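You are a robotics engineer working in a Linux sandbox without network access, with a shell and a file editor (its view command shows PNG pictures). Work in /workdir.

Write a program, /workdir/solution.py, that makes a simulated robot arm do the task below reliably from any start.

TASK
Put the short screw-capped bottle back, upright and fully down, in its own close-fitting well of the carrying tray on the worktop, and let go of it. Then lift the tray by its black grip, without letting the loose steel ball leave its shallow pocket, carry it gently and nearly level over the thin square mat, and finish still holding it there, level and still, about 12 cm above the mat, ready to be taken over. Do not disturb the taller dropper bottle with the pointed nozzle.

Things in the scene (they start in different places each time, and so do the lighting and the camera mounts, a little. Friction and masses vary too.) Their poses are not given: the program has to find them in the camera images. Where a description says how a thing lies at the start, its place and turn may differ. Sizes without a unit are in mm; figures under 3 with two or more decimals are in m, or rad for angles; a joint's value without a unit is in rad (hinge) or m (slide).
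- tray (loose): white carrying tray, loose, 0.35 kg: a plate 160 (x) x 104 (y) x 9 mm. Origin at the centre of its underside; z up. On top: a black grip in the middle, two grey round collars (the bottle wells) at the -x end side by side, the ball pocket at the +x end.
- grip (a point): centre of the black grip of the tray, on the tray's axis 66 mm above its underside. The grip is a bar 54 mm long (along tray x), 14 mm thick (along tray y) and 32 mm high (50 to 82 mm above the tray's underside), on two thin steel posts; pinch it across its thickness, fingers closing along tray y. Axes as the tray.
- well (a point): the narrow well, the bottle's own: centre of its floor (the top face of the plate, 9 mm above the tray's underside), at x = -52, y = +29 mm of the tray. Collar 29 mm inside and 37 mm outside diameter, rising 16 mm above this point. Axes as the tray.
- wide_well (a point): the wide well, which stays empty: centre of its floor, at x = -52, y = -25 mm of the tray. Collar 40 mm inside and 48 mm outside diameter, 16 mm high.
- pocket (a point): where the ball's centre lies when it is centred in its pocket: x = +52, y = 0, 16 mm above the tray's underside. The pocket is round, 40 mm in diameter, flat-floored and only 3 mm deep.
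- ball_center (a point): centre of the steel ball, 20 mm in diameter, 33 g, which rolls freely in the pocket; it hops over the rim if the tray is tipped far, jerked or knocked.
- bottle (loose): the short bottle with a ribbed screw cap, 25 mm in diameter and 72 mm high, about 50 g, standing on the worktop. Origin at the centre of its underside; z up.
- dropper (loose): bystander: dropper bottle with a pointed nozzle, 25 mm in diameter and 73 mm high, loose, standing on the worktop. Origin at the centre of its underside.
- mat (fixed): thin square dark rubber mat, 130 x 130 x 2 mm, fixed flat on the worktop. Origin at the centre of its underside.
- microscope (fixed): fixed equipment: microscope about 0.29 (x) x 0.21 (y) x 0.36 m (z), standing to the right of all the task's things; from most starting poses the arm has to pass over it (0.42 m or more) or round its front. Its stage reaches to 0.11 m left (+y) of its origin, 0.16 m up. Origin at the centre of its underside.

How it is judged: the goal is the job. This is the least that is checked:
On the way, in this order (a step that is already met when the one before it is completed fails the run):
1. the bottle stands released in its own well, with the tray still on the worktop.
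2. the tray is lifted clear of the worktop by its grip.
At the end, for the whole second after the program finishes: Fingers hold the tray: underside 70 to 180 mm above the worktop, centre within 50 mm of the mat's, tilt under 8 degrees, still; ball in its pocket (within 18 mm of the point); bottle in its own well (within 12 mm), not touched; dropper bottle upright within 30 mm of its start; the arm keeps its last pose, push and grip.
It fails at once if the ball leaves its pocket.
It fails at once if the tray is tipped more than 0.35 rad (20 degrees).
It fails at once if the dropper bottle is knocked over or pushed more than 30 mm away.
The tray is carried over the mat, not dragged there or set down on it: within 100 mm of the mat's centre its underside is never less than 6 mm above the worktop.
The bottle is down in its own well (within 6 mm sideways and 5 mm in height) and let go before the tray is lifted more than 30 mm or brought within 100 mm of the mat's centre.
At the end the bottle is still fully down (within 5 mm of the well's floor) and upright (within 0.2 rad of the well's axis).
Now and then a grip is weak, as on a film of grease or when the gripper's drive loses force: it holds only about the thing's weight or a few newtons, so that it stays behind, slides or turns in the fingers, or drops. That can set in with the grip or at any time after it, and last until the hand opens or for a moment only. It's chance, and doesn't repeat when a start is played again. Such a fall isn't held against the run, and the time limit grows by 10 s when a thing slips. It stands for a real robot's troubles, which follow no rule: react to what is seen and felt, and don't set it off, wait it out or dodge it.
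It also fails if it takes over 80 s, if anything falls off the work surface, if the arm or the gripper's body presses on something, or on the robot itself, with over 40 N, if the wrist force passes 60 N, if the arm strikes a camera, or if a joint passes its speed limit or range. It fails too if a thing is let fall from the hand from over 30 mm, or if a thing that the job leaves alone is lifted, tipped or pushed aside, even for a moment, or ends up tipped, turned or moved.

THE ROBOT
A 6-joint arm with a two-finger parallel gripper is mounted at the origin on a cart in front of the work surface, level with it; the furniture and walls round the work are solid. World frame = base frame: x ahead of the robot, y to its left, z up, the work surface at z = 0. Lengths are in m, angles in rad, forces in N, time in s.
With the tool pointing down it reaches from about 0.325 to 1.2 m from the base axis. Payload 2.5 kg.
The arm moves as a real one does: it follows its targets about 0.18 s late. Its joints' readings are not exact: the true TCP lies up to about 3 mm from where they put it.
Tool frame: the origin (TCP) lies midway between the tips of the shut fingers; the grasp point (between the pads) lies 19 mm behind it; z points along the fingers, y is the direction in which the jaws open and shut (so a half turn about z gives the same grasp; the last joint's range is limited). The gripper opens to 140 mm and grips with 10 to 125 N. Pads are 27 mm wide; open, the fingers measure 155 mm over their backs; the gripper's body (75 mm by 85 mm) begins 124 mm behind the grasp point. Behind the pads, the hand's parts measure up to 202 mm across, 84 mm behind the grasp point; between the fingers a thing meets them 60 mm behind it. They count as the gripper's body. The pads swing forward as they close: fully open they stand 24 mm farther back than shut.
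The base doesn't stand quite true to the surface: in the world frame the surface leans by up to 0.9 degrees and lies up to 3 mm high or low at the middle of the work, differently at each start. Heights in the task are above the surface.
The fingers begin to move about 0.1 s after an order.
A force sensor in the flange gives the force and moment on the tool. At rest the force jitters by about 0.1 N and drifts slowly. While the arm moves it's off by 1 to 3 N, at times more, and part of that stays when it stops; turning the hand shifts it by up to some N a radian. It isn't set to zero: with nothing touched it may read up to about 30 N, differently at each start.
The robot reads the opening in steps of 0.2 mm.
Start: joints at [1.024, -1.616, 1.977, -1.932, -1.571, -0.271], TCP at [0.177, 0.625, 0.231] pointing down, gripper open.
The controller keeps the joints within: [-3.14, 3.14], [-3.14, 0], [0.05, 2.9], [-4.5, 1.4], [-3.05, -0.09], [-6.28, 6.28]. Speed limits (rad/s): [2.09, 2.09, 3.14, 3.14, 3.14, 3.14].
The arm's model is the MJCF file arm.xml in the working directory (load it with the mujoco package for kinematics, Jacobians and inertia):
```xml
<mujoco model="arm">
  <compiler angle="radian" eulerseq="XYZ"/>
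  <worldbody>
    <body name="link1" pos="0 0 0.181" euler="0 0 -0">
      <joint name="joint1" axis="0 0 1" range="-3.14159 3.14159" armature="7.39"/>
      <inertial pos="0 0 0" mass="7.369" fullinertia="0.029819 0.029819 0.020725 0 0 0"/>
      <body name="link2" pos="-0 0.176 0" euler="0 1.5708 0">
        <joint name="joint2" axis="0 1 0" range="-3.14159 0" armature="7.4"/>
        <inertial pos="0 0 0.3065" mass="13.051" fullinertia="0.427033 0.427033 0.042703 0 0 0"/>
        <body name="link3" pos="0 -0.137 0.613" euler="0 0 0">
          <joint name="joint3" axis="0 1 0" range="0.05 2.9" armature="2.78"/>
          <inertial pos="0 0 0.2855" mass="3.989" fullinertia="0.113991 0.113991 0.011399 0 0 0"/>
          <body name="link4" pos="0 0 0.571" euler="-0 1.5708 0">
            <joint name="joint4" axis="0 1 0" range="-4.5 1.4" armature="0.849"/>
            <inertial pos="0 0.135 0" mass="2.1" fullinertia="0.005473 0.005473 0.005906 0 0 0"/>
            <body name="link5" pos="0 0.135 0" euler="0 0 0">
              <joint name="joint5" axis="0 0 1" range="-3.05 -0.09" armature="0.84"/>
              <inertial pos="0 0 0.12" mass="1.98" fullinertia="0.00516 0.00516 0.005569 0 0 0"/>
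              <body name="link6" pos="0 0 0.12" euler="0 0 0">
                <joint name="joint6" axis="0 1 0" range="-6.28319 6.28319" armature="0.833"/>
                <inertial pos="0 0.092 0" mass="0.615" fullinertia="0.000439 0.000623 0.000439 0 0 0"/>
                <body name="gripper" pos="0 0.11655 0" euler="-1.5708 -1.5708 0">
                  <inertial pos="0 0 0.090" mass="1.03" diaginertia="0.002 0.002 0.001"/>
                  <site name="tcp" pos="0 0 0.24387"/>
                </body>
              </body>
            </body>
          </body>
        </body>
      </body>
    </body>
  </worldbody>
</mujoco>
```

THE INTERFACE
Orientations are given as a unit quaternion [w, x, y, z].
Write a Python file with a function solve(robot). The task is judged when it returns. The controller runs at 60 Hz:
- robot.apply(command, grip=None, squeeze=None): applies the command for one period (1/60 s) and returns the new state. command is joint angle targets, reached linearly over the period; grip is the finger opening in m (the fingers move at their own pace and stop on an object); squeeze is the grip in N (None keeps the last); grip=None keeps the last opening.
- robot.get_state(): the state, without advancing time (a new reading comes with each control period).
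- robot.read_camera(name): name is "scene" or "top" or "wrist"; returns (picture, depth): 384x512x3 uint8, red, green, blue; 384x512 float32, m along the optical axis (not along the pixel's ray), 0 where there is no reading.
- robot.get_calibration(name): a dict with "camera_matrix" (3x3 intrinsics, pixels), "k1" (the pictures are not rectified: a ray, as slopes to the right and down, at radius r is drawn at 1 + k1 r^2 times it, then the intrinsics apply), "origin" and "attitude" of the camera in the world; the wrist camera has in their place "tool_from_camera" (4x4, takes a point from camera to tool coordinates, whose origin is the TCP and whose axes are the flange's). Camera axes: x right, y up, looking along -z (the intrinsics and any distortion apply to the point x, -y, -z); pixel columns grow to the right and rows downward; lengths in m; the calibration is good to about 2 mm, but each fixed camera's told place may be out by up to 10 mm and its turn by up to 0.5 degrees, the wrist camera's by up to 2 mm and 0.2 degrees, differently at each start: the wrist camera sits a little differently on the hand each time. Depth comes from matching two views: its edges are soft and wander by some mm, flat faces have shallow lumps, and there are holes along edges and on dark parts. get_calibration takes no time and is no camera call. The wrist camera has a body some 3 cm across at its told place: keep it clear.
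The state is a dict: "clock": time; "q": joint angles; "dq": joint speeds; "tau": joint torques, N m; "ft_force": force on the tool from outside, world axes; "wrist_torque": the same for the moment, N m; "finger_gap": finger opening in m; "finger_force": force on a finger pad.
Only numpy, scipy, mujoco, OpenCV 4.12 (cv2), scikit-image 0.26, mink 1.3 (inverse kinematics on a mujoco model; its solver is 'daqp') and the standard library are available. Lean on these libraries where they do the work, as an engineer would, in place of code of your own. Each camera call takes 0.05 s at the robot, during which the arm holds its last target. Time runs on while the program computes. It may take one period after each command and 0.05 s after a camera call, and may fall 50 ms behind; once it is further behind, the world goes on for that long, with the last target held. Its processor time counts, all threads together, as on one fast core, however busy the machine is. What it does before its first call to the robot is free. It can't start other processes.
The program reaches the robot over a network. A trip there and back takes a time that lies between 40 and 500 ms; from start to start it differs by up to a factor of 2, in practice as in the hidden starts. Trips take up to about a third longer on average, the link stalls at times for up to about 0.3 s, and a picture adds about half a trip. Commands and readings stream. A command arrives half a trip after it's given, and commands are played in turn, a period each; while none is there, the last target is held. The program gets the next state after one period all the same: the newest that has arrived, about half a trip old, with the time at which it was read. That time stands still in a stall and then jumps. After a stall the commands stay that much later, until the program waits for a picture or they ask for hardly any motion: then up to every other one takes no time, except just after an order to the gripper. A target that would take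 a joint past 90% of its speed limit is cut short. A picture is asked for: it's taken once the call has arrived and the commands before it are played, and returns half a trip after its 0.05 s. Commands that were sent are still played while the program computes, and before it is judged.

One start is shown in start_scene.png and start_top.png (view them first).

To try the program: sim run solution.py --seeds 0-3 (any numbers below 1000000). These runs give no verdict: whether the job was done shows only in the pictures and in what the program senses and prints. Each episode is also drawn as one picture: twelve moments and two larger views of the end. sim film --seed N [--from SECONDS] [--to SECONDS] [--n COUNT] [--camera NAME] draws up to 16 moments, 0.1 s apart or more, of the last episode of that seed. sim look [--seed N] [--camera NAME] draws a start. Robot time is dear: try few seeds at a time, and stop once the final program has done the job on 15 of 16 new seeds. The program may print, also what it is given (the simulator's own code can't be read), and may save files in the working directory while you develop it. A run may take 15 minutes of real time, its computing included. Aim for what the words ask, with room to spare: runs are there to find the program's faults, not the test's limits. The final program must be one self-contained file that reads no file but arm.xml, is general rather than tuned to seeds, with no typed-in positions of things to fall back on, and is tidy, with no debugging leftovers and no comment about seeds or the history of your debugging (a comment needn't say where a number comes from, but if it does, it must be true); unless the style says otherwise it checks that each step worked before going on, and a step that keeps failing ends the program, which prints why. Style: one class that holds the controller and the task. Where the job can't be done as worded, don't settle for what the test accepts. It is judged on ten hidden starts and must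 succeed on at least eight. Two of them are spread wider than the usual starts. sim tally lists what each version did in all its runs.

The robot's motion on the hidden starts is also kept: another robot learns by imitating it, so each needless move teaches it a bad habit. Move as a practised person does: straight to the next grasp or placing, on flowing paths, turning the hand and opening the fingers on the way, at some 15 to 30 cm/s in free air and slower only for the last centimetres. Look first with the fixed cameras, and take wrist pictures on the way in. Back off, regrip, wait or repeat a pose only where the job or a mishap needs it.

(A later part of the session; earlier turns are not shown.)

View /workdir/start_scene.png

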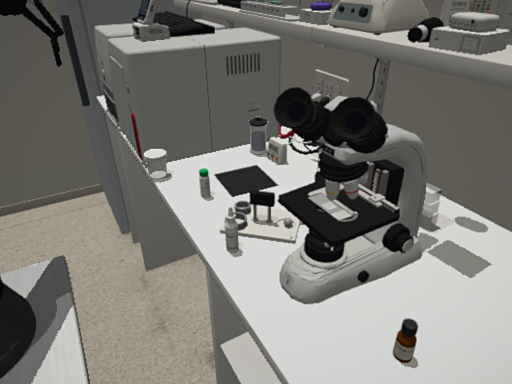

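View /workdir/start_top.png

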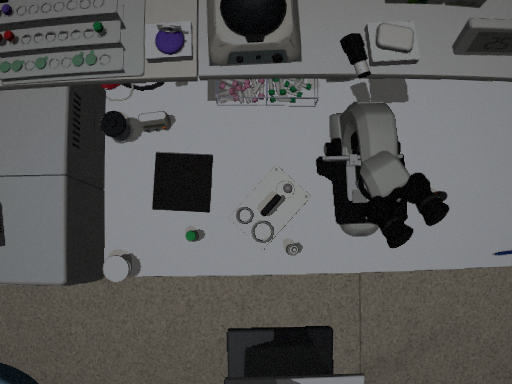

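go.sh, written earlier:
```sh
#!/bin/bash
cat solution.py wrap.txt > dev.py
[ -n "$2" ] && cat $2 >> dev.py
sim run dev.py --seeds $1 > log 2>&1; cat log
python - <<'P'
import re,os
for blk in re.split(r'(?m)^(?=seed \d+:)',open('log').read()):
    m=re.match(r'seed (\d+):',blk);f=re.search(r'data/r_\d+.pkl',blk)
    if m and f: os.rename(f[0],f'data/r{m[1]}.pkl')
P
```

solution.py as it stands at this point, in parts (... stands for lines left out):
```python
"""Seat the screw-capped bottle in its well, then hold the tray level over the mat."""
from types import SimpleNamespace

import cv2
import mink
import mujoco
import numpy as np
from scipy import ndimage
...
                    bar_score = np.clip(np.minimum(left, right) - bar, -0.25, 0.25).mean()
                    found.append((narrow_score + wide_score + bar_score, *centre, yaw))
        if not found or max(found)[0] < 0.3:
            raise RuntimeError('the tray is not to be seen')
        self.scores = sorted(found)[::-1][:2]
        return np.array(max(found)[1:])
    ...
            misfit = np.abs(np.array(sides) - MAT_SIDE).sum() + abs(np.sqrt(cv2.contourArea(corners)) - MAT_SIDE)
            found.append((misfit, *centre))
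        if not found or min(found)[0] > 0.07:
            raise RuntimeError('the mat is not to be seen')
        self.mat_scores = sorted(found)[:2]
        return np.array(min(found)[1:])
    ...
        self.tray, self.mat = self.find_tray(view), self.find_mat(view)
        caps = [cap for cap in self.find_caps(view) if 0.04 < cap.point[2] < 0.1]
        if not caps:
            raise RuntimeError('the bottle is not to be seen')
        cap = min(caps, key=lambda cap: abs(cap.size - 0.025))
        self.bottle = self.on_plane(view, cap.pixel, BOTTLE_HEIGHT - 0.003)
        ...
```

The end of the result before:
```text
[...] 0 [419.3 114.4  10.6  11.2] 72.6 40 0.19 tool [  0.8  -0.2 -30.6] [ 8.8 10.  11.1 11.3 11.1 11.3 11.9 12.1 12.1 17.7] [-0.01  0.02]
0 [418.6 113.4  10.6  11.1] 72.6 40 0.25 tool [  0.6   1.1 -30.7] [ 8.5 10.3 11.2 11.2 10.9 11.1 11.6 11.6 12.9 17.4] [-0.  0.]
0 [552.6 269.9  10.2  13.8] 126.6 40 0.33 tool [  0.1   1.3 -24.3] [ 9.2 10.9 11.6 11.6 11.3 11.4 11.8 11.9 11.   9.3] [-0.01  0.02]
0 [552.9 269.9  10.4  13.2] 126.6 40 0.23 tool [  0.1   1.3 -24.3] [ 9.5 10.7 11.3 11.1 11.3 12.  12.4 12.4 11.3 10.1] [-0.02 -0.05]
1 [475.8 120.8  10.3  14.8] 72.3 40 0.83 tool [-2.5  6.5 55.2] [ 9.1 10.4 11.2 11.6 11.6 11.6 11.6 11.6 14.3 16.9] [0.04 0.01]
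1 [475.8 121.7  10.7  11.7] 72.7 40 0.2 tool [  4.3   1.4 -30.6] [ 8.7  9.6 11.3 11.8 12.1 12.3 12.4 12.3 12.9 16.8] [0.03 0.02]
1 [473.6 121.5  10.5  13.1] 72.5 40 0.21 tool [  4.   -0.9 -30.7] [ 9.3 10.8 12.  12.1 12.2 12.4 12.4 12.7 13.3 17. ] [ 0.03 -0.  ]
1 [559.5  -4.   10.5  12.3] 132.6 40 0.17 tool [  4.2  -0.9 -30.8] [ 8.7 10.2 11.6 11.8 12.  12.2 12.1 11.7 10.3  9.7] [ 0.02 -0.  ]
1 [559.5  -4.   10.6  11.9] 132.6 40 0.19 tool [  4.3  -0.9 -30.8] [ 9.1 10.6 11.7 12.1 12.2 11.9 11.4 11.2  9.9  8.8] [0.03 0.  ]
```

```bash
cd /workdir; cat > solution.py <<'E'
"""Seat the screw-capped bottle in its well, then hold the tray level over the mat.

The top camera finds the things and maps the obstacles; the wrist camera refines each place on the way in.
Places are kept in the worktop's frame (z = 0 on its surface). A hand pose is [x, y, z, yaw, pitch, roll] of the
TCP, with all angles zero when the fingers point down and the wrist camera is on the +x side.
"""
from types import SimpleNamespace

import cv2
import mink
import mujoco
import numpy as np
from scipy import ndimage
from scipy.optimize import least_squares
from scipy.spatial.transform import Rotation

cv2.setNumThreads(1)

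# The things (m; tray frame for the tray's parts).
WELL, WIDE_WELL = np.array([-0.052, 0.029]), np.array([-0.052, -0.025])
COLLARS = ((WELL, 0.0145, 0.0185), (WIDE_WELL, 0.020, 0.024))  # centre, inner and outer radius
PLATE_HALF, PLATE_TOP, COLLAR_TOP = np.array([0.080, 0.052]), 0.009, 0.025
BAR_HALF, BAR_TOP = np.array([0.027, 0.007]), 0.082
BOTTLE_RADIUS, BOTTLE_HEIGHT = 0.0125, 0.072
CAP_RADIUS, CAP_HEIGHT = 0.0106, 0.012
MAT_SIDE, MAT_TOP = 0.130, 0.002

# How they are handled.
BOTTLE_PINCH, BOTTLE_SQUEEZE = 0.042, 18.0  # TCP height above the underside; N
TRAY_PINCH, TRAY_SQUEEZE = 0.043, 70.0
OPENING = 0.046
BOTTLE_CARRY_HEIGHT, HANDOVER_HEIGHT = 0.060, MAT_TOP + 0.120
FREE_SPEED, BOTTLE_SPEED, TRAY_SPEED = 0.28, 0.22, 0.15
TRIES = 4

RATE = 60.0
LEAD = 0.08  # s by which targets run ahead, to cancel part of the arm's lag
UP = np.array([0.0, 0.0, 1.0])

# The obstacle map: for each level, the sideways distance to whatever reaches that high.
MAP_CORNER, MAP_CELL, MAP_SHAPE = np.array([-0.1, -0.6]), 0.004, (290, 380)
MAP_LEVELS = np.arange(0.025, 0.55, 0.01, dtype=np.float32)
MARGIN = 0.035  # clearance below which a pose starts to cost

# What the hand carries, as spheres (x, y, z, radius) in the tool frame.
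BOTTLE_LOAD = [(0, 0, BOTTLE_PINCH - BOTTLE_RADIUS, BOTTLE_RADIUS)]
TRAY_LOAD = [(x, y, TRAY_PINCH - 0.012, 0.013) for x in np.linspace(-0.072, 0.072, 7) for y in (-0.044, 0, 0.044)]


def rigid(rotation, position):
    frame = np.eye(4)
    frame[:3, :3], frame[:3, 3] = rotation, position
    return frame


def local(frame, points):
    """Points expressed in the given frame."""
    return (np.asarray(points) - frame[:3, 3]) @ frame[:3, :3]


def turned(xy, angle):
    c, s = np.cos(angle), np.sin(angle)
    return np.asarray(xy) @ np.array([[c, s], [-s, c]])


def at_height(xy, z):
    xy = np.asarray(xy, float)
    return np.concatenate([xy, np.broadcast_to(z, xy.shape[:-1])[..., None]], -1)


def circle(count):
    angles = np.arange(count) * 2 * np.pi / count
    return np.c_[np.cos(angles), np.sin(angles)]


def hand_pose(xy, z, yaw, pitch=0.0):
    return np.array([xy[0], xy[1], z, yaw, pitch, 0.0])


def hand_axes(poses):
    return Rotation.from_euler('ZYX', poses[..., 3:]).as_matrix() * [1, -1, -1]


def shifted(pose, offset):
    return pose + np.r_[offset, 0, 0, 0]


def robust_solve(terms, values, scale):
    """Linear least squares that ignores outliers; returns the solution and its residuals."""
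    fit = least_squares(lambda x: terms @ x - values, np.zeros(terms.shape[1]), lambda x: terms,
                        loss='cauchy', f_scale=scale)
    return fit.x, fit.fun


class TrayHandover:
    """The controller and the task."""

    def __init__(self, robot):
        self.robot = robot
        self.arm = mink.Configuration(mujoco.MjModel.from_xml_path('arm.xml'))
        self.reach = mink.FrameTask('tcp', 'site', position_cost=1.0, orientation_cost=1.0)
        self.state = robot.get_state()
        self.target = np.array(self.state['q'])
        self.surface = np.eye(4)  # the worktop's frame in the robot's
        self.yaw = 0.0  # the last commanded yaw, not wrapped
        self.home = self.pose()
        self.tray = self.mat = self.bottle = None  # [x, y, yaw]; [x, y]; centre of the cap's top
        self.map_corner = self.room = self.room_with_tray = self.bare = None
        self.map_registered = False
        self.pick_yaw = self.grip_turn = self.well_skew = 0.0
        self.side_error = 0.0  # how far along tool y the wrist camera misplaces things

    # ------------------------------------------------------------------ motion

    def tool_frame(self, q):
        self.arm.update(q)
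        return np.linalg.solve(self.surface, self.arm.get_transform_frame_to_world('tcp', 'site').as_matrix())

    def pose(self):
        """The hand pose that was last commanded."""
        frame = self.tool_frame(self.target)
        angles = Rotation.from_matrix(frame[:3, :3] * [1, -1, -1]).as_euler('ZYX')
        angles[0] += 2 * np.pi * np.round((self.yaw - angles[0]) / (2 * np.pi))
        return np.r_[frame[:3, 3], angles]

    def command(self, pose, grip=None):
        self.reach.set_target(mink.SE3.from_matrix(self.surface @ rigid(hand_axes(pose), pose[:3])))
        self.arm.update(self.target)
        for _ in range(2):
            self.arm.integrate_inplace(mink.solve_ik(self.arm, [self.reach], 1.0, 'daqp', 1e-8, limits=[]), 1.0)
        self.target, self.yaw = self.arm.q.copy(), pose[3]
        self.state = self.robot.apply(self.target, grip)

    def hold(self, seconds, grip=None, squeeze=None, until=None):
        """Keep still for a time, or until a condition is met; tells whether it was."""
        for _ in range(max(round(seconds * RATE), 1)):
            self.state = self.robot.apply(self.target, grip, squeeze)
            grip = squeeze = None
            if until and until():
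                return True
        return False

    @staticmethod
    def trajectory(start, legs, blend, turn_rate=1.2):
        """One pose per period through legs of (pose, speed), with corners and ends blended over `blend` seconds."""
        poses = np.array([start] + [pose for pose, _ in legs])
        steps = np.diff(poses, axis=0)
        spans = np.maximum(np.linalg.norm(steps[:, :3], axis=1) / [speed for _, speed in legs],
                           np.abs(steps[:, 3:]).max(1) / turn_rate)
        times = np.r_[0, np.cumsum(spans + 1e-6)]
        window = np.hanning(round(blend * RATE) + 2)[1:-1]
        ticks = np.arange(1 - len(window), times[-1] * RATE + len(window) + 1) / RATE
        return np.array([np.convolve(np.interp(ticks, times, column), window / window.sum(), 'valid')
                         for column in poses.T]).T

    def follow(self, path, grip=None, alarm=None, brake=0.0):
        """Play a trajectory. On an alarm, come to rest along it within `brake` seconds and return False."""
        path = path + LEAD * RATE * np.diff(path, axis=0, append=path[-1:])
        for i, pose in enumerate(path):
            self.command(pose, grip if i == 0 else None)
            if alarm and alarm():
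                for tick in i + np.cumsum(np.linspace(1, 0, round(brake * RATE))):
                    self.command(np.array([np.interp(tick, np.arange(len(path)), column) for column in path.T]))
                return False
        return True

    def move(self, legs, blend=0.35, **options):
        return self.follow(self.trajectory(self.pose(), legs, blend), **options)

    def touch_alarm(self, newtons):
        """An alarm for being pushed upward by more than the given force."""
        rest = self.state['ft_force'][2]
        return lambda: self.state['ft_force'][2] - rest > newtons

    def pinch(self, thickness, squeeze):
        """Close, softly over the last millimetres; tells whether a thing of that thickness is held firmly."""
        self.hold(max(self.state['finger_gap'] - thickness - 0.005, 0) / 0.24, thickness + 0.005, squeeze)
        for opening in np.arange(thickness + 0.005, thickness - 0.003, -0.001):
            self.hold(0, opening)
        return self.hold(0.8, 0.0, until=lambda: self.firm(squeeze)) and self.holds(thickness)

    def firm(self, squeeze):
        return self.state['finger_force'] > 0.6 * squeeze

    def holds(self, thickness):
        return 0.5 * thickness < self.state['finger_gap'] < thickness + 0.005

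    def release(self):
        if not self.hold(1.5, OPENING, until=lambda: self.state['finger_gap'] > 0.028):
            raise RuntimeError('the fingers do not open')

    # ---------------------------------------------------------------- pictures

    def picture(self, name):
        rgb, depth = self.robot.read_camera(name)
        self.state = self.robot.get_state()
        told = self.robot.get_calibration(name)
        tool = self.tool_frame(self.state['q'])
        if name == 'wrist':
            frame = tool @ told['tool_from_camera']
        else:
            frame = rigid(Rotation.from_quat(told['attitude'], scalar_first=True).as_matrix(), told['origin'])
        red, green, blue = cv2.split(rgb.astype(np.float32))
        matrix = np.asarray(told['camera_matrix'])
        return SimpleNamespace(grey=(red + green + blue) / 3, green=green - (red + blue) / 2, depth=depth, frame=frame,
                               tool=tool, focal=matrix.diagonal()[:2], centre=matrix[:2, 2], k1=told['k1'])

    @staticmethod
    def project(view, points):
        seen = local(view.frame, points)
        slopes = seen[..., :2] * [1, -1] / -seen[..., 2:]
        return slopes * (1 + view.k1 * (slopes ** 2).sum(-1, keepdims=True)) * view.focal + view.centre

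    @staticmethod
    def rays(view, pixels):
        """Directions through pixels, scaled to unit depth."""
        drawn = (pixels - view.centre) / view.focal
        radius, stretch = drawn[..., 0] ** 2 + drawn[..., 1] ** 2, 1.0
        for _ in range(6):
            stretch = 1 + view.k1 * radius / stretch ** 2
        return at_height(drawn / stretch[..., None] * [1, -1], -1.0) @ view.frame[:3, :3].T

    def on_plane(self, view, pixels, z):
        rays, eye = self.rays(view, pixels), view.frame[:3, 3]
        return eye[:2] + rays[..., :2] * (z - eye[2]) / rays[..., 2:]

    def cloud(self, view, mask=True, step=1):
        rows, columns = step * np.array(np.nonzero(((view.depth > 0) & mask)[::step, ::step]))
        return view.frame[:3, 3] + self.rays(view, np.c_[columns, rows]) * view.depth[rows, columns, None]

    def cloud_near(self, view, point, pixels):
        mask = np.zeros(view.depth.shape, np.uint8)
        cv2.circle(mask, np.round(self.project(view, point)).astype(int).tolist(), pixels, 1, -1)
        return self.cloud(view, mask > 0)

    def sample(self, view, image, points):
        """An image's values where an array of points is drawn."""
        pixels = self.project(view, points).astype(np.float32)
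        values = cv2.remap(image, pixels.reshape(-1, pixels.shape[-2], 2), None, cv2.INTER_LINEAR,
                           borderMode=cv2.BORDER_REPLICATE)
        return values.reshape(pixels.shape[:-1])

    def edges(self, view, image, points, normals, reach):
        """How far along each normal the image rises most steeply, and its slope there per mm."""
        offsets, step = np.linspace(-reach, reach, 25, retstep=True)
        profiles = self.sample(view, image, points[:, None] + offsets[:, None] * normals[:, None])
        slopes = ndimage.gaussian_filter1d(profiles, 0.0004 / step, axis=1, order=1, mode='nearest')
        peak = slopes.argmax(1)
        return offsets[peak], np.where((peak > 1) & (peak < 23), slopes.max(1) * 0.001 / step, 0)

    @staticmethod
    def fit_plane(points, tolerances):
        """The frame of the nearly level plane that most points lie on, shifted sideways as little as possible."""
        middle = np.median(points, 0)
        terms = np.c_[points[:, :2] - middle[:2], np.ones(len(points))]
        plane = middle * UP
        for tolerance in tolerances:
            near = np.abs(terms @ plane - points[:, 2]) < tolerance
            plane = np.linalg.lstsq(terms[near], points[near, 2], rcond=None)[0]
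        lean = Rotation.from_rotvec([plane[1], -plane[0], 0]).as_matrix()
        return rigid(lean, np.r_[middle[:2], plane[2]] - lean @ np.r_[middle[:2], 0])

    def worktop_points(self, view, tolerance):
        points = self.cloud(view, step=3)
        return points[(np.abs(points[:, 2]) < tolerance) & (np.hypot(*points[:, :2].T) > 0.33)]

    def look_from_top(self):
        view = self.picture('top')
        worktop = self.fit_plane(self.worktop_points(view, 0.04), (0.015, 0.01, 0.006, 0.005, 0.005))
        view.frame = np.linalg.solve(worktop, view.frame)
        return view

    def look(self):
        """A wrist picture, from which the worktop's height and lean near the hand are renewed."""
        self.hold(0.04)
        view = self.picture('wrist')
        points = self.cloud(view, view.grey > 45, step=4)
        bare = ((np.abs(points[:, 2]) < 0.015) & ~self.over_tray(points[:, :2], 0.02)
                & (np.linalg.norm(points[:, :2] - view.tool[:2, 3], axis=1) < 0.25))
        if bare.sum() > 400:
            change = self.fit_plane(points[bare], (0.008, 0.004, 0.002, 0.0015))
            self.surface = self.surface @ change
            view.frame, view.tool = np.linalg.solve(change, view.frame), np.linalg.solve(change, view.tool)
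        return view

    # ---------------------------------------------------------- finding things

    def on_tray(self, xy):
        return self.tray[:2] + turned(xy, self.tray[2])

    def over_tray(self, xy, border, half=PLATE_HALF):
        return (np.abs(turned(xy - self.tray[:2], -self.tray[2])) < half + border).all(-1)

    def find_tray(self, view):
        """The tray's rough place: two dark rings at the right spacing, with the black bar beside them."""
        cell = 0.002
        low, high = np.percentile(self.worktop_points(view, 0.01)[:, :2], [0.2, 99.8], axis=0)
        grid = np.moveaxis(np.mgrid[low[0]:high[0]:cell, low[1]:high[1]:cell], 0, -1)
        shade = np.log(view.grey + 10)
        plan = self.sample(view, shade, at_height(grid, 0.02))

        def beside(offset):
            return cv2.warpAffine(plan, np.c_[np.eye(2), -offset[::-1] / cell], plan.shape[::-1],
                                  borderMode=cv2.BORDER_REPLICATE)

        rings = []
        for _, inner, outer in COLLARS:
            score = np.mean([np.clip(np.minimum(beside(d * (inner - 0.004)), beside(d * (outer + 0.004)))
                                     - beside(d * (inner + outer) / 2), -0.2, 0.25) for d in circle(16)], 0)
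            peaks = score == cv2.dilate(score, np.ones((5, 5)))
            best = np.argsort(-score[peaks])[:25]
            rings.append(list(zip(grid[peaks][best], score[peaks][best])))
        lines = np.array([[(x, y) for x in np.linspace(-0.02, 0.02, 9)] for y in (0, -0.018, 0.018)])
        found = []
        for narrow, narrow_score in rings[0]:
            for wide, wide_score in rings[1]:
                span = narrow - wide
                if abs(np.linalg.norm(span) - (WELL - WIDE_WELL)[1]) < 0.005:
                    yaw = np.arctan2(-span[0], span[1])
                    centre = (narrow + wide) / 2 - turned((WELL + WIDE_WELL) / 2, yaw)
                    bar, left, right = self.sample(view, shade, at_height(centre + turned(lines, yaw), BAR_TOP - 0.008))
                    bar_score = np.clip(np.minimum(left, right) - bar, -0.25, 0.25).mean()
                    found.append((narrow_score + wide_score + bar_score, *centre, yaw))
        if not found or max(found)[0] < 0.3:
            raise RuntimeError('the tray is not to be seen')
        return np.array(max(found)[1:])

    def find_mat(self, view):
        """The centre of the dark, flat square of the mat's size."""
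        brightness = np.median(self.sample(view, view.grey, self.worktop_points(view, 0.01)))
        dark = cv2.morphologyEx((view.grey < 0.38 * brightness).astype(np.uint8), cv2.MORPH_CLOSE, np.ones((3, 3)))
        rows, columns = np.nonzero((dark > 0) & (view.depth > 0))
        heights = view.frame[2, 3] + view.depth[rows, columns] * self.rays(view, np.c_[columns, rows])[:, 2]
        dark[rows, columns] = np.abs(heights) < 0.03
        dark = cv2.morphologyEx(dark, cv2.MORPH_OPEN, np.ones((13, 13)))
        found = []
        for outline in cv2.findContours(dark, cv2.RETR_EXTERNAL, cv2.CHAIN_APPROX_NONE)[0]:
            rim = self.on_plane(view, outline[:, 0], MAT_TOP).astype(np.float32)
            centre, sides, _ = cv2.minAreaRect(rim)
            found.append((np.abs(np.r_[sides, np.sqrt(cv2.contourArea(rim))] - MAT_SIDE).sum(), *centre))
        if not found or min(found)[0] > 0.09:
            raise RuntimeError('the mat is not to be seen')
        return np.array(min(found)[1:])

    def find_caps(self, view):
        """The middles of the green patches that are as large as the cap and stand alone."""
        green = cv2.morphologyEx((view.green > 5 + 0.1 * view.grey).astype(np.uint8), cv2.MORPH_OPEN, np.ones((3, 3)))
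        _, labels, stats, pixels = cv2.connectedComponentsWithStats(green)
        points, sizes = [], []
        for label in 1 + np.nonzero(stats[1:, cv2.CC_STAT_AREA] > 10)[0]:
            depths = view.depth[(labels == label) & (view.depth > 0)]
            if len(depths) >= 5:
                depth = np.percentile(depths, 30)
                points.append(view.frame[:3, 3] + depth * self.rays(view, pixels[label]))
                sizes.append(2 * np.sqrt(stats[label, cv2.CC_STAT_AREA] / np.pi) * depth / view.focal[0])
        return [point for point, size in zip(points, sizes)
                if 0.014 < size < 0.034 and (np.linalg.norm(points - point, axis=1) < 0.04).sum() < 3]

    def cap_near(self, view, place, radius):
        caps = [cap for cap in self.find_caps(view) if np.linalg.norm(cap - place) < radius]
        return min(caps, key=lambda cap: np.linalg.norm(cap - place), default=None)

    def fit_bottle(self, view, cap):
        """The centre of a roughly upright bottle's top, and its lean toward the camera's side of the hand."""
        points = self.cloud_near(view, cap, 60)
        yaw = np.arctan2(view.tool[1, 0], view.tool[0, 0])
        top, lean, outward = cap.copy(), 0.0, at_height(circle(40), 0.0)
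        for _ in range(4):
            axes = Rotation.from_euler('ZY', [yaw, lean]).as_matrix()
            near = (points - top) @ axes
            lid = (np.hypot(*near[:, :2].T) < 0.006) & (np.abs(near[:, 2]) < 0.008)
            if lid.sum() < 5:
                break
            top += axes[:, 2] * np.median(near[lid, 2])
            normals = outward @ axes.T
            rim = top + CAP_RADIUS * normals
            side_seen = ((view.frame[:3, 3] - rim) * normals).sum(1) > 0
            offsets, slopes = self.edges(view, -view.green, rim - CAP_HEIGHT * side_seen[:, None] * axes[:, 2],
                                         normals, 0.003)
            good = slopes > 2
            if good.sum() > 12:
                top += axes[:, :2] @ robust_solve(outward[good, :2], offsets[good], 0.0004)[0]
            near = (points - top) @ axes
            wall = (np.abs(near - [BOTTLE_RADIUS, 0, -0.042]) < [0.009, 0.005, 0.014]).all(1)
            if wall.sum() > 8:
                lean += np.median((np.hypot(*near[wall, :2].T) - 0.96 * BOTTLE_RADIUS) / near[wall, 2])
            elif lid.sum() > 40:
                lean -= robust_solve(at_height(near[lid, :2], 1.0), near[lid, 2], 0.001)[0][0]
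        return top, lean

    def fit_lying_bottle(self, view, cap):
        """The middle of a lying bottle's axis, and the heading from its bottom to its cap."""
        points = self.cloud_near(view, cap, 90)
        points = points[np.linalg.norm(points - cap, axis=1) < 0.085]

        def misfit(x):
            along, across = turned(points[:, :2] - x[:2], -x[3]).T
            return np.hypot(across, points[:, 2] - x[2]) - BOTTLE_RADIUS, (along > -0.06) & (along < -0.018)

        def support(x):
            errors, body = misfit(x)
            return (body & (np.abs(errors) < 0.003) & (points[:, 2] > x[2] + 0.004)).sum()

        fit = max((np.r_[cap[:2], max(cap[2] - 0.009, BOTTLE_RADIUS), heading]
                   for heading in np.arange(72) * np.pi / 36), key=support)
        errors, body = misfit(fit)
        points = points[body & (np.abs(errors) < 0.006) & (points[:, 2] > fit[2] + 0.002)]
        if len(points) < 40:
            return None
        start = fit.copy()
        fit = least_squares(lambda x: np.r_[misfit(x)[0], 2 * (x - start)[:2]], start, loss='cauchy', f_scale=0.001).x
        return np.r_[fit[:2] - turned([0.029, 0], fit[3]), max(fit[2], BOTTLE_RADIUS)], fit[3]

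    def fit_tray(self, view, search):
        """Refine the tray's place from the edges of its collars; tells whether enough of them agree."""
        directions = circle(48)
        rims = np.concatenate([centre + radius * directions for centre, *radii in COLLARS for radius in radii])
        normals = np.concatenate([sign * directions for _ in COLLARS for sign in (-1, 1)])

        def outline(tray):
            xy, outward = tray[:2] + turned(rims, tray[2]), turned(normals, tray[2])
            foot = ((view.frame[:2, 3] - xy) * outward).sum(1) > 0
            return at_height(xy, np.where(foot, PLATE_TOP, COLLAR_TOP)), at_height(outward, 0.0), foot

        shade = np.log(view.grey + 10)
        steps = np.arange(-search, search + 1e-6, 0.0015)
        shifts = np.stack(np.meshgrid(steps, steps, [0]), -1).reshape(-1, 1, 3)
        guesses = []
        for yaw in self.tray[2] + np.linspace(-0.06, 0.06, 5):
            tray = np.r_[self.on_tray(WELL) - turned(WELL, yaw), yaw]
            points, outward = (part[::2] for part in outline(tray)[:2])
            contrast = (self.sample(view, shade, points + shifts + 0.0015 * outward)
                        - self.sample(view, shade, points + shifts - 0.0015 * outward))
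            score = np.clip(contrast, -0.3, 0.3).mean(1)
            guesses.append((score.max(), *(tray + shifts[score.argmax(), 0])))
        tray = np.array(max(guesses)[1:])

        nearest = cv2.erode(np.where(view.depth > 0, view.depth, 9).astype(np.float32), np.ones((5, 5)))
        for reach in (0.0025, 0.002):
            points, outward, foot = outline(tray)
            offsets, slopes = self.edges(view, view.grey, points, outward, reach)
            good = ((slopes > 0.07 * (self.sample(view, view.grey, points + 0.002 * outward) + 10))
                    & (self.sample(view, nearest, points) > -local(view.frame, points)[:, 2] - 0.025))
            if good.sum() < 40:
                return False
            lever = points[:, :2] - tray[:2]
            terms = at_height(outward[:, :2], lever[:, 0] * outward[:, 1] - lever[:, 1] * outward[:, 0])
            weights = np.where(foot, 0.4, 1.0)  # shadows blur the foot of a collar
            change, errors = robust_solve((terms * weights[:, None])[good], (offsets * weights)[good], 0.0003)
            tray = tray + change
        if (np.abs(errors / weights[good]) < 0.0007).sum() < max(35, 0.45 * good.sum()):
            return False
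        self.tray = tray
        return True

    def fit_held_tray(self, view):
        """Where the held tray's underside is below the hand, and how its plate is tilted; None if it is not there."""
        points = self.cloud(view, step=2)
        near = local(view.tool, points)
        plate = (np.abs(near - [0, 0, TRAY_PINCH + 0.01]) < [*(PLATE_HALF - 0.006), 0.04]).all(1)
        if plate.sum() < 150:
            return None
        frame = self.fit_plane(points[plate], (0.012, 0.006, 0.003, 0.0015, 0.0015))
        normal, pinch = frame[:3, 2], view.tool[:3, 3]
        return SimpleNamespace(hang=local(frame, pinch)[2] + PLATE_TOP,
                               pitch=np.arcsin(normal @ view.tool[:3, 0]), tilt=np.arccos(normal[2]))

    # ---------------------------------------------------------------- planning

    def map_obstacles(self, view):
        points = self.cloud(view)
        sight = points - view.frame[:3, 3]
        sight /= np.linalg.norm(sight, axis=1, keepdims=True)
        self.arm.update(self.target)
        links = self.arm.data.xpos[-4:] - view.frame[:3, 3]
        not_arm = ((links ** 2).sum(1) - np.einsum('ij,kj->ik', sight, links) ** 2 > 0.1 ** 2).all(1)
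        cells = np.round((points[:, :2] - MAP_CORNER) / MAP_CELL).astype(int)
        keep = not_arm & (cells >= 0).all(1) & (cells < MAP_SHAPE).all(1) & (points[:, 2] < MAP_LEVELS[-1])
        heights = np.full(MAP_SHAPE, -1, np.float32)
        np.maximum.at(heights, tuple(cells[keep].T), points[keep, 2].astype(np.float32))
        heights = cv2.medianBlur(cv2.morphologyEx(heights, cv2.MORPH_CLOSE, np.ones((5, 5))), 3)
        heights[heights > 0.035] = np.maximum(heights[heights > 0.035], 0.076)  # thin things read too low
        grid = MAP_CORNER + MAP_CELL * np.moveaxis(np.indices(MAP_SHAPE), 0, -1)
        plate, bar = self.over_tray(grid, 0.0), self.over_tray(grid, 0.0, BAR_HALF)
        heights[(plate | (np.linalg.norm(grid - self.bottle[:2], axis=-1) < 0.028)) & (heights < 0.11)] = 0
        with_tray = np.maximum(heights, plate * (COLLAR_TOP + 0.001) + bar * (BAR_TOP + 0.004 - COLLAR_TOP))

        def distance(free):
            return MAP_CELL * cv2.distanceTransform(free.astype(np.uint8), cv2.DIST_L2, 5).clip(0, 1000)

        self.room = np.array([distance(heights < level) for level in MAP_LEVELS])
        self.room_with_tray = np.array([distance(with_tray < level) if level < 0.1 else room
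                                        for level, room in zip(MAP_LEVELS, self.room)])
        self.bare = distance((heights > -0.015) & (with_tray < 0.02) & (np.linalg.norm(grid - self.mat, axis=-1) > 0.085))
        self.map_corner, self.map_registered = MAP_CORNER.copy(), False

    def map_at(self, layers, points):
        cells = np.round((points[..., :2] - self.map_corner) / MAP_CELL).astype(int).clip(0, np.array(MAP_SHAPE) - 1)
        return layers[..., cells[..., 0], cells[..., 1]]

    def clearances(self, poses, room, gap=OPENING, load=()):
        """For each pose, the clearances of spheres that cover the hand, its load and the arm's wrist."""
        poses = np.atleast_2d(poses)
        finger = [(gap / 2, -0.012, 0.014), (gap / 2, -0.035, 0.014), (gap / 2 + 0.008, -0.06, 0.018),
                  (0.03 + 0.35 * gap, -0.08, 0.02), (0.045 + 0.27 * gap, -0.103, 0.02), (0.04 + 0.1 * gap, -0.14, 0.024)]
        fingers = [(0, side * y, z, radius) for y, z, radius in finger for side in (-1, 1)]
        body = [(0, 0, z, 0.047) for z in (-0.17, -0.21, -0.26, -0.31, -0.36)]
        camera = (0.084, -0.019, -0.224, 0.028)
        spheres = np.array([*fingers, *body, camera, *load])
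        axes = hand_axes(poses)
        wrist = poses[:, :3] - 0.360 * axes[:, :, 2]
        span = np.hypot(*wrist[:, :2].T)
        heading = np.arctan2(wrist[:, 1], wrist[:, 0]) - np.arcsin(np.minimum(0.174 / span, 1))
        across = np.c_[-np.sin(heading), np.cos(heading), 0 * heading]
        back = np.cross(across, axes[:, :, 2])
        back *= 0.12 / np.linalg.norm(back, axis=1, keepdims=True)
        links = [wrist + back / 2] + [wrist + back - offset * across for offset in (0, 0.07, 0.14)]
        links.append(links[-1] + 0.08 * (UP - np.cross(across, UP)))
        centres = np.concatenate([poses[:, None, :3] + spheres[:, :3] @ axes.transpose(0, 2, 1), np.stack(links, 1)], 1)
        above = np.maximum(centres[..., 2].astype(np.float32) - MAP_LEVELS[:, None, None], 0)
        distances = np.sqrt((self.map_at(room, centres) ** 2 + above ** 2).min(0))
        from_base = np.minimum(span - 0.28, np.hypot(*links[1][:, :2].T) - 0.22)
        return np.c_[distances - np.r_[spheres[:, 3], 0.046, 0.048, 0.048, 0.055, 0.05], from_base]

    def crowding(self, poses, room, gap=OPENING, load=()):
        return (np.maximum(1 - self.clearances(poses, room, gap, load) / MARGIN, 0) ** 2).sum(1)

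    @staticmethod
    def arcs(start, end, speed, sides, rises):
        """Lists of legs from start to end, bulging sideways and upward by each of the given amounts."""
        chord = end[:2] - start[:2]
        left = turned(chord, np.pi / 2) / (np.linalg.norm(chord) + 1e-9)
        return [[(shifted(start + u * (end - start), 4 * u * (1 - u) * np.r_[side * left, rise]), speed)
                 for u in np.linspace(0, 1, 13)] for rise in rises for side in sides]

    def route(self, options, blend, room, gap=OPENING, load=(), turn_rate=1.2):
        """The shortest trajectory among the options that keeps clear of the obstacles."""
        start, best, lowest = self.pose(), None, np.inf
        for legs in options:
            path = self.trajectory(start, legs, blend, turn_rate)
            cost = np.linalg.norm(np.diff(path[:, :3], axis=0), axis=1).sum()
            if cost < lowest:
                cost += 0.05 * self.crowding(path[::5], room, gap, load).sum()
                if cost < lowest:
                    best, lowest = path, cost
        clear = self.clearances(best[::3], room, gap, load)
        if (clear < np.minimum(clear[0], 0) - 0.012).any():
            raise RuntimeError('there is no clear way for the hand')
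        return best

    def travel(self, goal):
        """Take the empty hand to a pose, setting the fingers on the way."""
        start = self.pose()
        lift = shifted(start, UP * max(0.11 - start[2], 0))
        sides = np.linalg.norm(goal[:2] - start[:2]) * np.array([0, -0.05, 0.05, -0.1, 0.1, -0.15, -0.2, 0.2, -0.3, 0.3])
        options = [[(lift, 0.2)] + arc for arc in self.arcs(lift, goal, FREE_SPEED, sides, (0, 0.04, 0.1))]
        self.follow(self.route(options, 0.55, self.room_with_tray), grip=OPENING)

    def handover_pose(self, yaw):
        """The roomiest pose over the mat that turns the tray little, and its cost."""
        offsets = np.r_[[[0, 0]], 0.01 * circle(8), 0.02 * circle(8)]
        poses = np.array([hand_pose(self.mat + offset, HANDOVER_HEIGHT + TRAY_PINCH, yaw + turn)
                          for offset in offsets for turn in np.linspace(-1.5, 1.5, 11)])
        costs = (self.crowding(poses, self.room, 2 * BAR_HALF[1], TRAY_LOAD) + 0.6 * np.abs(poses[:, 3] - yaw)
                 + 20 * np.linalg.norm(poses[:, :2] - self.mat, axis=1))
        return poses[costs.argmin()], costs.min()

    def easy_yaw(self, xy):
        """The yaw that the hand has at a place if the last joint stays as it started."""
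        return self.home[3] + np.arctan2(xy[1], xy[0]) - np.arctan2(self.home[1], self.home[0])

    def plan_turns(self):
        """Choose the hand's yaw at the bottle, the well and the grip for room and for little turning."""
        here = self.pose()
        now = here[3] + self.easy_yaw(self.bottle) - self.easy_yaw(here)
        picks = self.easy_yaw(self.bottle) + np.linspace(-np.pi, np.pi, 37)
        pinch = self.bottle[2] - BOTTLE_HEIGHT + BOTTLE_PINCH
        at_pick = sum(self.crowding([hand_pose(self.bottle, pinch + up, yaw) for yaw in picks], self.room_with_tray)
                      for up in (0, 0.07)) + 0.03 * np.abs(picks - now) + 0.02 * (picks - now) ** 2
        plans = []
        for half_turns in np.round((self.easy_yaw(self.tray) - self.tray[2]) / np.pi) + np.array([-1, 0, 1]):
            grip = self.tray[2] + half_turns * np.pi
            at_grip = self.crowding(hand_pose(self.tray, TRAY_PINCH, grip), self.room)[0] + self.handover_pose(grip)[1]
            for skew in (0, -0.4, -0.8, -1.2):
                at_well = self.crowding([hand_pose(self.on_tray(WELL), BOTTLE_PINCH + up, grip + skew)
                                         for up in (PLATE_TOP, BOTTLE_CARRY_HEIGHT)], self.room).sum()
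                turn = np.abs(grip + skew - picks)
                costs = at_pick + at_well + at_grip + 0.4 * abs(skew) + 0.1 * turn + 0.02 * turn ** 2
                plans.append((costs.min(), picks[costs.argmin()], half_turns * np.pi, skew))
        _, self.pick_yaw, self.grip_turn, self.well_skew = min(plans)

    # -------------------------------------------------------------- the bottle

    def survey(self):
        """Find everything with the top camera."""
        view = self.look_from_top()
        self.tray, self.mat = self.find_tray(view), self.find_mat(view)
        caps = [cap for cap in self.find_caps(view) if -0.01 < cap[2] < 0.11]
        if not caps:
            raise RuntimeError('the bottle is not to be seen')
        cap = min(caps, key=lambda cap: np.linalg.norm(cap[:2] - self.tray[:2]) - 5 * cap[2])
        height = BOTTLE_HEIGHT if cap[2] > 0.035 else BOTTLE_RADIUS
        self.bottle = np.r_[self.on_plane(view, self.project(view, cap), height), height]
        self.map_obstacles(view)

    def approach_bottle(self):
        """Go to a lookout over the bottle and measure it; returns the picture, or None if it is not seen."""
        self.plan_turns()
        offsets = np.r_[[[0, 0]], 0.012 * circle(8)]
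        lookouts = np.array([hand_pose(self.bottle[:2] + turned(offset - [0.012, 0], self.pick_yaw),
                                       BOTTLE_HEIGHT + 0.055, self.pick_yaw) for offset in offsets])
        self.travel(lookouts[(self.crowding(lookouts, self.room_with_tray) + 0.3 * offsets.any(1)).argmin()])
        view = self.look()
        cap = self.cap_near(view, self.bottle, 0.08)
        if cap is None:
            return None
        seen = self.fit_bottle(view, cap)[0] if cap[2] > 0.05 else cap
        if not self.map_registered:
            for place in (self.tray, self.mat, self.map_corner):
                place[:2] += (seen - self.bottle)[:2]
            self.map_registered = True
        self.bottle = seen
        return view

    def pick_bottle(self):
        pinch = hand_pose(self.bottle, self.bottle[2] - BOTTLE_HEIGHT + BOTTLE_PINCH, self.pick_yaw)
        return (self.move([(shifted(pinch, 0.045 * UP), 0.18), (pinch, 0.12)], alarm=self.touch_alarm(10))
                and self.pinch(2 * BOTTLE_RADIUS, BOTTLE_SQUEEZE))

    def carry_bottle(self):
        start = self.pose()
        lift = shifted(start, 0.045 * UP)
        goal = hand_pose(self.on_tray(WELL), BOTTLE_PINCH + BOTTLE_CARRY_HEIGHT,
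                         self.tray[2] + self.grip_turn + self.well_skew)
        arcs = self.arcs(lift, goal, BOTTLE_SPEED, (0, -0.02, 0.02, -0.04, 0.04, -0.07, 0.07), (0.01, 0.035, 0.06))
        high = shifted(goal, 0.05 * UP)
        options = [[(lift, 0.1)] + arc for arc in arcs]
        options.append([(shifted(start, (high[2] - start[2]) * UP), 0.14), (high, BOTTLE_SPEED), (goal, 0.14)])
        path = self.route(options, 0.45, self.room_with_tray, 2 * BOTTLE_RADIUS, BOTTLE_LOAD)
        return self.follow(path, alarm=lambda: not self.holds(2 * BOTTLE_RADIUS), brake=0.25)

    def held_bottle(self, view):
        cap = self.cap_near(view, view.tool[:3, 3] + 0.02 * UP, 0.045)
        return None if cap is None or not self.holds(2 * BOTTLE_RADIUS) else self.fit_bottle(view, cap)

    def is_seated(self, top):
        return (np.linalg.norm(top[:2] - self.on_tray(WELL)) < 0.006
                and abs(top[2] - PLATE_TOP - BOTTLE_HEIGHT) < 0.003)

    def seat_bottle(self):
        """Lower the held bottle into the well and let go; False if it left the hand first."""
        for _ in range(TRIES):
            view = self.look()
            if not self.holds(2 * BOTTLE_RADIUS):
                return False
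            held = self.held_bottle(view)
            if held is None or not (self.fit_tray(view, 0.009) or self.fit_tray(view, 0.024)):
                self.move([(shifted(self.pose(), 0.02 * UP - 0.015 * view.tool[:3, 0]), 0.12)])
                continue
            top, lean = held
            in_hand = local(view.tool, top)
            self.side_error = np.clip(in_hand[1], -0.003, 0.003)
            pitch = self.pose()[4] - (lean if abs(lean) > 0.035 else 0)
            seated = hand_pose((0, 0), 0, self.tray[2] + self.grip_turn + self.well_skew, pitch)
            seated[:3] = np.r_[self.on_tray(WELL), PLATE_TOP + BOTTLE_HEIGHT + 0.0008] - hand_axes(seated) @ in_hand
            over_rim = shifted(seated, (COLLAR_TOP - PLATE_TOP + 0.008) * UP)
            self.move([(over_rim, 0.1), (seated, 0.04)], blend=0.3, alarm=self.touch_alarm(6))
            view = self.look()
            held = self.held_bottle(view)
            if held is not None and self.is_seated(held[0]):
                self.release()
                return True
            if not self.holds(2 * BOTTLE_RADIUS):
                return False
            print('The bottle did not go down into the well; trying again.')
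            self.move([(shifted(seated, 0.05 * UP), 0.12)])
        raise RuntimeError('the bottle will not go into its well')

    def stand_bottle_up(self, view):
        """Take a lying bottle with a slanted hand, turn it upright and set it down on a bare spot."""
        lying = self.fit_lying_bottle(view, self.bottle)
        if lying is None:
            return
        middle, heading = lying
        room, easy = self.room_with_tray, self.easy_yaw(middle)
        spots = middle[:2] + np.mgrid[-0.2:0.21:0.04, -0.2:0.21:0.04].reshape(2, -1).T
        spots = spots[self.map_at(self.bare, spots) > 0.03]
        spots = spots[np.argsort(np.linalg.norm(spots - middle[:2], axis=1))[:20]]
        if not len(spots):
            raise RuntimeError('there is no room to stand the fallen bottle')
        plans = []
        for side, yaw in ((1, heading), (-1, heading + np.pi)):
            yaw = easy + (yaw - easy + np.pi) % (2 * np.pi) - np.pi
            for slant in np.radians([20, 32, 45]):
                take = hand_pose(middle[:2] - turned([0.002, 0], heading), middle[2] - 0.008 + 0.0135 * np.sin(slant),
                                 yaw, side * slant)
                ahead = 0.002 * np.array([np.cos(heading), np.sin(heading), 0])
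                bottom = (middle - 18 * ahead - take[:3]) @ hand_axes(take)
                puts = np.array([hand_pose(spot, 0, turn, side * (slant - np.pi / 2))
                                 for spot in spots for turn in easy + np.linspace(-np.pi, np.pi, 25)])
                puts[:, :3] -= hand_axes(puts) @ bottom
                costs = (self.crowding([take, shifted(take, 0.08 * UP)], room)[:, 2:].sum() if False else
                         self.crowding([take, shifted(take, 0.08 * UP)], room).sum())
                costs = (costs + self.crowding(puts, room) + 0.1 * np.abs(puts[:, 3] - yaw)
                         + np.linalg.norm(puts[:, :2] - take[:2], axis=1))
                plans.append((costs.min(), take, puts[costs.argmin()]))
        _, take, put = min(plans, key=lambda plan: plan[0])

        def swing(start, end, last_leg):
            """From one slanted pose to another, turning either on the way or with the hand upright."""
            upright = [hand_pose(pose, 0.14, pose[3]) for pose in (start, end)]
            raised = [hand_pose(pose, 0.11, *pose[3:5]) for pose in (start, end)]
            return [[(pose, 0.2) for pose in (raised[0], *between, raised[1])] + last_leg
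                    for between in ([], upright, upright[1:], upright[:1])]

        before = shifted(take, -0.045 * hand_axes(take)[:, 2])
        path = self.route(swing(self.pose(), before, [(before, 0.15), (take, 0.06)]), 0.45, room, turn_rate=0.8)
        if not (self.follow(path, alarm=self.touch_alarm(15)) and self.pinch(2 * BOTTLE_RADIUS, BOTTLE_SQUEEZE)):
            return
        legs = [(shifted(put, 0.008 * UP), 0.12)]
        path = self.route(swing(take, put, legs), 0.45, room, 2 * BOTTLE_RADIUS, turn_rate=0.8)
        if not self.follow(path, alarm=lambda: not self.holds(2 * BOTTLE_RADIUS), brake=0.3):
            return
        self.move([(shifted(put, -0.004 * UP), 0.015)], blend=0.2, alarm=self.touch_alarm(3))
        self.release()
        self.hold(0.1)
        away = shifted(self.pose(), -0.04 * hand_axes(put)[:, 2])
        self.bottle = np.r_[(put[:3] + hand_axes(put) @ bottom)[:2], BOTTLE_HEIGHT]
        self.move([(away, 0.12), (hand_pose(away, 0.11, *away[3:5]), 0.2), (hand_pose(self.bottle, 0.14, put[3]), 0.2)], 0.45)

    def find_bottle_again(self):
        """After a mishap, look for the bottle around the hand, or failing that with the top camera."""
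        here = self.pose()
        if self.state['finger_gap'] > 0.005:
            self.release()
        self.travel(hand_pose(here[:2] - turned([0.03, 0], here[3]), 0.15, here[3]))
        view = self.look()
        cap = self.cap_near(view, np.r_[here[:2], 0.04], 0.25)
        if cap is None:
            self.travel(self.home)
            self.survey()
        else:
            self.bottle = self.fit_bottle(view, cap)[0] if cap[2] > 0.05 else cap

    def put_bottle_back(self):
        for _ in range(TRIES + 1):
            view = self.approach_bottle()
            if view is not None and self.is_seated(self.bottle):
                return
            if view is not None and self.bottle[2] < 0.05:
                print('The bottle is lying; standing it up.')
                self.stand_bottle_up(view)
            elif view is not None and self.pick_bottle() and self.carry_bottle() and self.seat_bottle():
                return
            print('The bottle is not in its well yet; looking for it.')
            self.find_bottle_again()
        raise RuntimeError('the bottle keeps getting away')

    # ---------------------------------------------------------------- the tray

    def grip_tray(self):
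        """Hop over the cap and the bar, and pinch the bar."""
        start, yaw = self.pose(), self.tray[2] + self.grip_turn
        grip = hand_pose(self.tray, TRAY_PINCH, yaw)
        grip = shifted(grip, -self.side_error * hand_axes(grip)[:, 1])
        over = BAR_TOP + 0.016
        legs = [(shifted(start, max(over - start[2], 0) * UP), 0.16), (shifted(grip, (over - grip[2]) * UP), 0.16),
                (grip, 0.12)]
        return self.move(legs, alarm=self.touch_alarm(10)) and self.pinch(2 * BAR_HALF[1], TRAY_SQUEEZE)

    def move_tray(self, goal, first=(), last=(), alarm=None):
        start = first[-1][0] if first else self.pose()
        arcs = self.arcs(start, goal, TRAY_SPEED, (0, -0.02, 0.02, -0.05, 0.05), (0, 0.02, 0.04))
        options = [[*first, *arc, *last] for arc in arcs]
        path = self.route(options, 0.8, self.room, 2 * BAR_HALF[1], TRAY_LOAD, turn_rate=0.6)
        return self.follow(path, alarm=alarm, brake=0.45)

    def carry_tray(self):
        """Lift the tray and bring it to rest over the mat; False if it has to be gripped anew."""
        origin = self.pose()
        goal = self.handover_pose(origin[3])[0]

        def gripped():
            return self.holds(2 * BAR_HALF[1]) and self.firm(TRAY_SQUEEZE)

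        hang, pitch = TRAY_PINCH, 0.0
        for _ in range(TRIES):
            start, end = self.pose(), goal + [0, 0, hang - TRAY_PINCH, 0, -pitch, 0]
            lifts = [[(shifted(start, max(hang + height - start[2], 0) * UP), 0.1)] for height in (0.06, 0.11)]
            options = [lift + arc for lift in lifts
                       for arc in self.arcs(lift[0][0], end, TRAY_SPEED, (0, -0.02, 0.02, -0.05, 0.05), (0, 0.02))]
            path = self.route(options, 0.8, self.room, 2 * BAR_HALF[1], TRAY_LOAD, turn_rate=0.6)
            arrived = self.follow(path, alarm=lambda: not gripped(), brake=0.4)
            view = self.look()
            held = self.fit_held_tray(view)
            if held is None or not self.holds(2 * BAR_HALF[1]):
                return False
            if arrived and gripped() and abs(held.hang - hang) < 0.002 and held.tilt < 0.04:
                return True
            print('The tray has slipped in the fingers.')
            slid_again = hang != TRAY_PINCH and held.hang > hang + 0.002
            hang, pitch = held.hang, held.pitch
            if not gripped() or slid_again or hang > BAR_TOP - 0.012:
                break
        self.set_tray_down(origin + [0, 0, hang - TRAY_PINCH, 0, -pitch, 0])
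        return False

    def set_tray_down(self, down):
        """Put the tray back where it stood, until its weight is off the hand."""
        start, legs = self.pose(), []
        if np.linalg.norm(start[:2] - down[:2]) > 0.02:
            options = [arc + [(shifted(down, 0.004 * UP), 0.08)] for height in (0.04, 0.11)
                       for arc in self.arcs(start, shifted(down, height * UP), TRAY_SPEED, (0, -0.03, 0.03), (0, 0.02))]
        else:
            options = [[(hand_pose(start, down[2] + 0.004, start[3], down[4]), 0.08)]]
        path = self.route(options, 0.6, self.room, 2 * BAR_HALF[1], TRAY_LOAD, turn_rate=0.6)
        touch = self.touch_alarm(8)
        if self.follow(path, alarm=lambda: touch() or not self.holds(2 * BAR_HALF[1]), brake=0.1):
            self.move([(shifted(self.pose(), -0.005 * UP), 0.015)], blend=0.2, alarm=touch)

    def find_tray_again(self):
        """Let go of the standing tray and measure it anew from above its wells."""
        self.release()
        self.tray[:2] = self.pose()[:2]
        self.tray[2] = self.pose()[3] - self.grip_turn
        yaw = self.pose()[3]
        self.travel(hand_pose(self.on_tray([WELL[0], 0]) - turned([0.03, 0], yaw), 0.13, yaw))
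        view = self.look()
        if not self.fit_tray(view, 0.024):
            self.tray = self.find_tray(view)
            self.fit_tray(view, 0.009)
        self.grip_turn = np.pi * np.round((yaw - self.tray[2]) / np.pi)

    def hand_tray_over(self):
        for _ in range(TRIES):
            if self.grip_tray() and self.carry_tray():
                return
            print('The tray is not held safely; gripping it anew.')
            self.find_tray_again()
        raise RuntimeError('the tray keeps slipping')

    def run(self):
        self.survey()
        self.put_bottle_back()
        self.hand_tray_over()
        print('The bottle is in its well and the tray is held over the mat.')


def solve(robot):
    try:
        TrayHandover(robot).run()
    except RuntimeError as reason:
        print('Stopped:', reason)
E
python - <<'E'
s=open('/workdir/wrap.txt').read()
s=s.replace("#HOOK","""
def _trace(name):
    f=getattr(TrayHandover,name)
    def g(self,*a,**k):
        r=f(self,*a,**k)
        with np.printoptions(precision=4,suppress=True,linewidth=200):
            x=r
            if name=='fit_tray': x=(r,self.tray,'well',self.on_tray(WELL))
            if name=='fit_bottle': x=(r[0],round(float(r[1]),3),'tool',local(a[0].tool,r[0]))
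            if name=='route':
                c=self.clearances(r[::2],*a[2:5]).min(0);x=('clear',round(float(c.min()),3),int(c.argmin()),'T',round(len(r)/60,1),'zmax',round(float(r[:,2].max()),3))
            if name=='survey': x=(self.tray,self.mat,self.bottle)
            if name=='plan_turns': x=np.array([self.pick_yaw,self.tray[2]+self.grip_turn,self.grip_turn,self.well_skew])
            if name=='pinch': x=(r,round(self.state['finger_gap'],4))
            if name=='fit_held_tray' and r: x=(np.array([r.hang,r.pitch,r.tilt]),'off mat',self.pose()[:2]-self.mat)
            if name=='follow':
                if r: return r
            print('  %.2f'%self.state['clock'],name,x)
        return r
    setattr(TrayHandover,name,g)
for _n in 'survey plan_turns route fit_tray fit_bottle fit_lying_bottle fit_held_tray pinch follow'.split(): _trace(_n)
""")
s=s.replace("if k in('surface','tray','bottle','camera_shift','mat')","if v is not None and k in('surface','tray','bottle','mat')")
open('/workdir/wrap.txt','w').write(s)
E
./go.sh 0-1
```

```text
seed 0: ran (14.62 s, 0.26 s of it while the program computed)
  peaks (forces smoothed over 0.04 s; joint_speed as a share of its limit): {'wrist_N': 5.75, 'joint_speed': 0.34}
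  printed:
      0.13 survey (array([ 0.5871,  0.2186, -0.6288]), array([0.6166, 0.0244]), array([0.4272, 0.1169, 0.072 ]))
      0.13 plan_turns [2.187  2.5128 3.1416 0.    ]
      0.13 route ('clear', 0.038, 9, 'T', 2.7, 'zmax', 0.231)
      3.27 fit_bottle (array([0.4214, 0.1131, 0.0724]), -0.014, 'tool', array([ 0.0115, -0.0068,  0.0529]))
      4.64 pinch (True, 0.0231)
      4.64 route ('clear', 0.021, 18, 'T', 1.9, 'zmax', 0.106)
      6.76 fit_bottle (array([0.5563, 0.2698, 0.131 ]), 0.016, 'tool', array([ 0.0007,  0.0011, -0.0301]))
      6.76 fit_tray (True, array([ 0.5807,  0.2184, -0.6473]), 'well', array([0.5567, 0.2729]))
      8.16 fit_bottle (array([0.5567, 0.2729, 0.0818]), 0.011, 'tool', array([ 0.0007,  0.0011, -0.0302]))
      10.36 pinch (np.True_, 0.0125)
      10.36 route ('clear', 0.031, 21, 'T', 2.7, 'zmax', 0.165)
      13.28 fit_held_tray (array([ 0.0433, -0.0024,  0.0051]), 'off mat', array([0.0001, 0.0203]))
    The bottle is in its well and the tray is held over the mat.
    end 13.275 data/r_213809006167.pkl
seed 1: ran (14.93 s, 0.25 s of it while the program computed)
  peaks (forces smoothed over 0.04 s; joint_speed as a share of its limit): {'wrist_N': 5.58, 'joint_speed': 0.31}
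  printed:
      0.13 survey (array([0.5894, 0.0617, 1.5338]), array([0.4752, 0.3009]), array([0.4716, 0.1359, 0.072 ]))
      0.13 plan_turns [1.5022 1.5338 0.     0.    ]
      0.13 route ('clear', 0.048, 9, 'T', 2.7, 'zmax', 0.231)
      3.29 fit_bottle (array([0.4756, 0.1212, 0.0726]), 0.007, 'tool', array([-0.0023,  0.0066,  0.0549]))
      4.66 pinch (True, 0.0231)
      4.66 route ('clear', 0.021, 18, 'T', 1.6, 'zmax', 0.105)
      6.53 fit_bottle (array([ 0.5614, -0.0032,  0.1314]), 0.007, 'tool', array([ 0.0004, -0.001 , -0.03  ]))
      6.53 fit_tray (True, array([0.591 , 0.046 , 1.5936]), 'well', array([ 0.5632, -0.0066]))
      7.92 fit_bottle (array([ 0.563 , -0.0067,  0.0819]), -0.009, 'tool', array([ 0.0003, -0.0011, -0.0301]))
      10.11 pinch (np.True_, 0.0127)
      10.11 route ('clear', 0.012, 19, 'T', 3.3, 'zmax', 0.165)
      13.59 fit_held_tray (array([0.043 , 0.0017, 0.0012]), 'off mat', array([-0.0002, -0.0005]))
    The bottle is in its well and the tray is held over the mat.
    end 13.5917 data/r_213811200394.pkl
seed 0 drawn, picture: /workdir/pics/film_21_0.png
seed 1 drawn, picture: /workdir/pics/film_21_1.png
2 run
```

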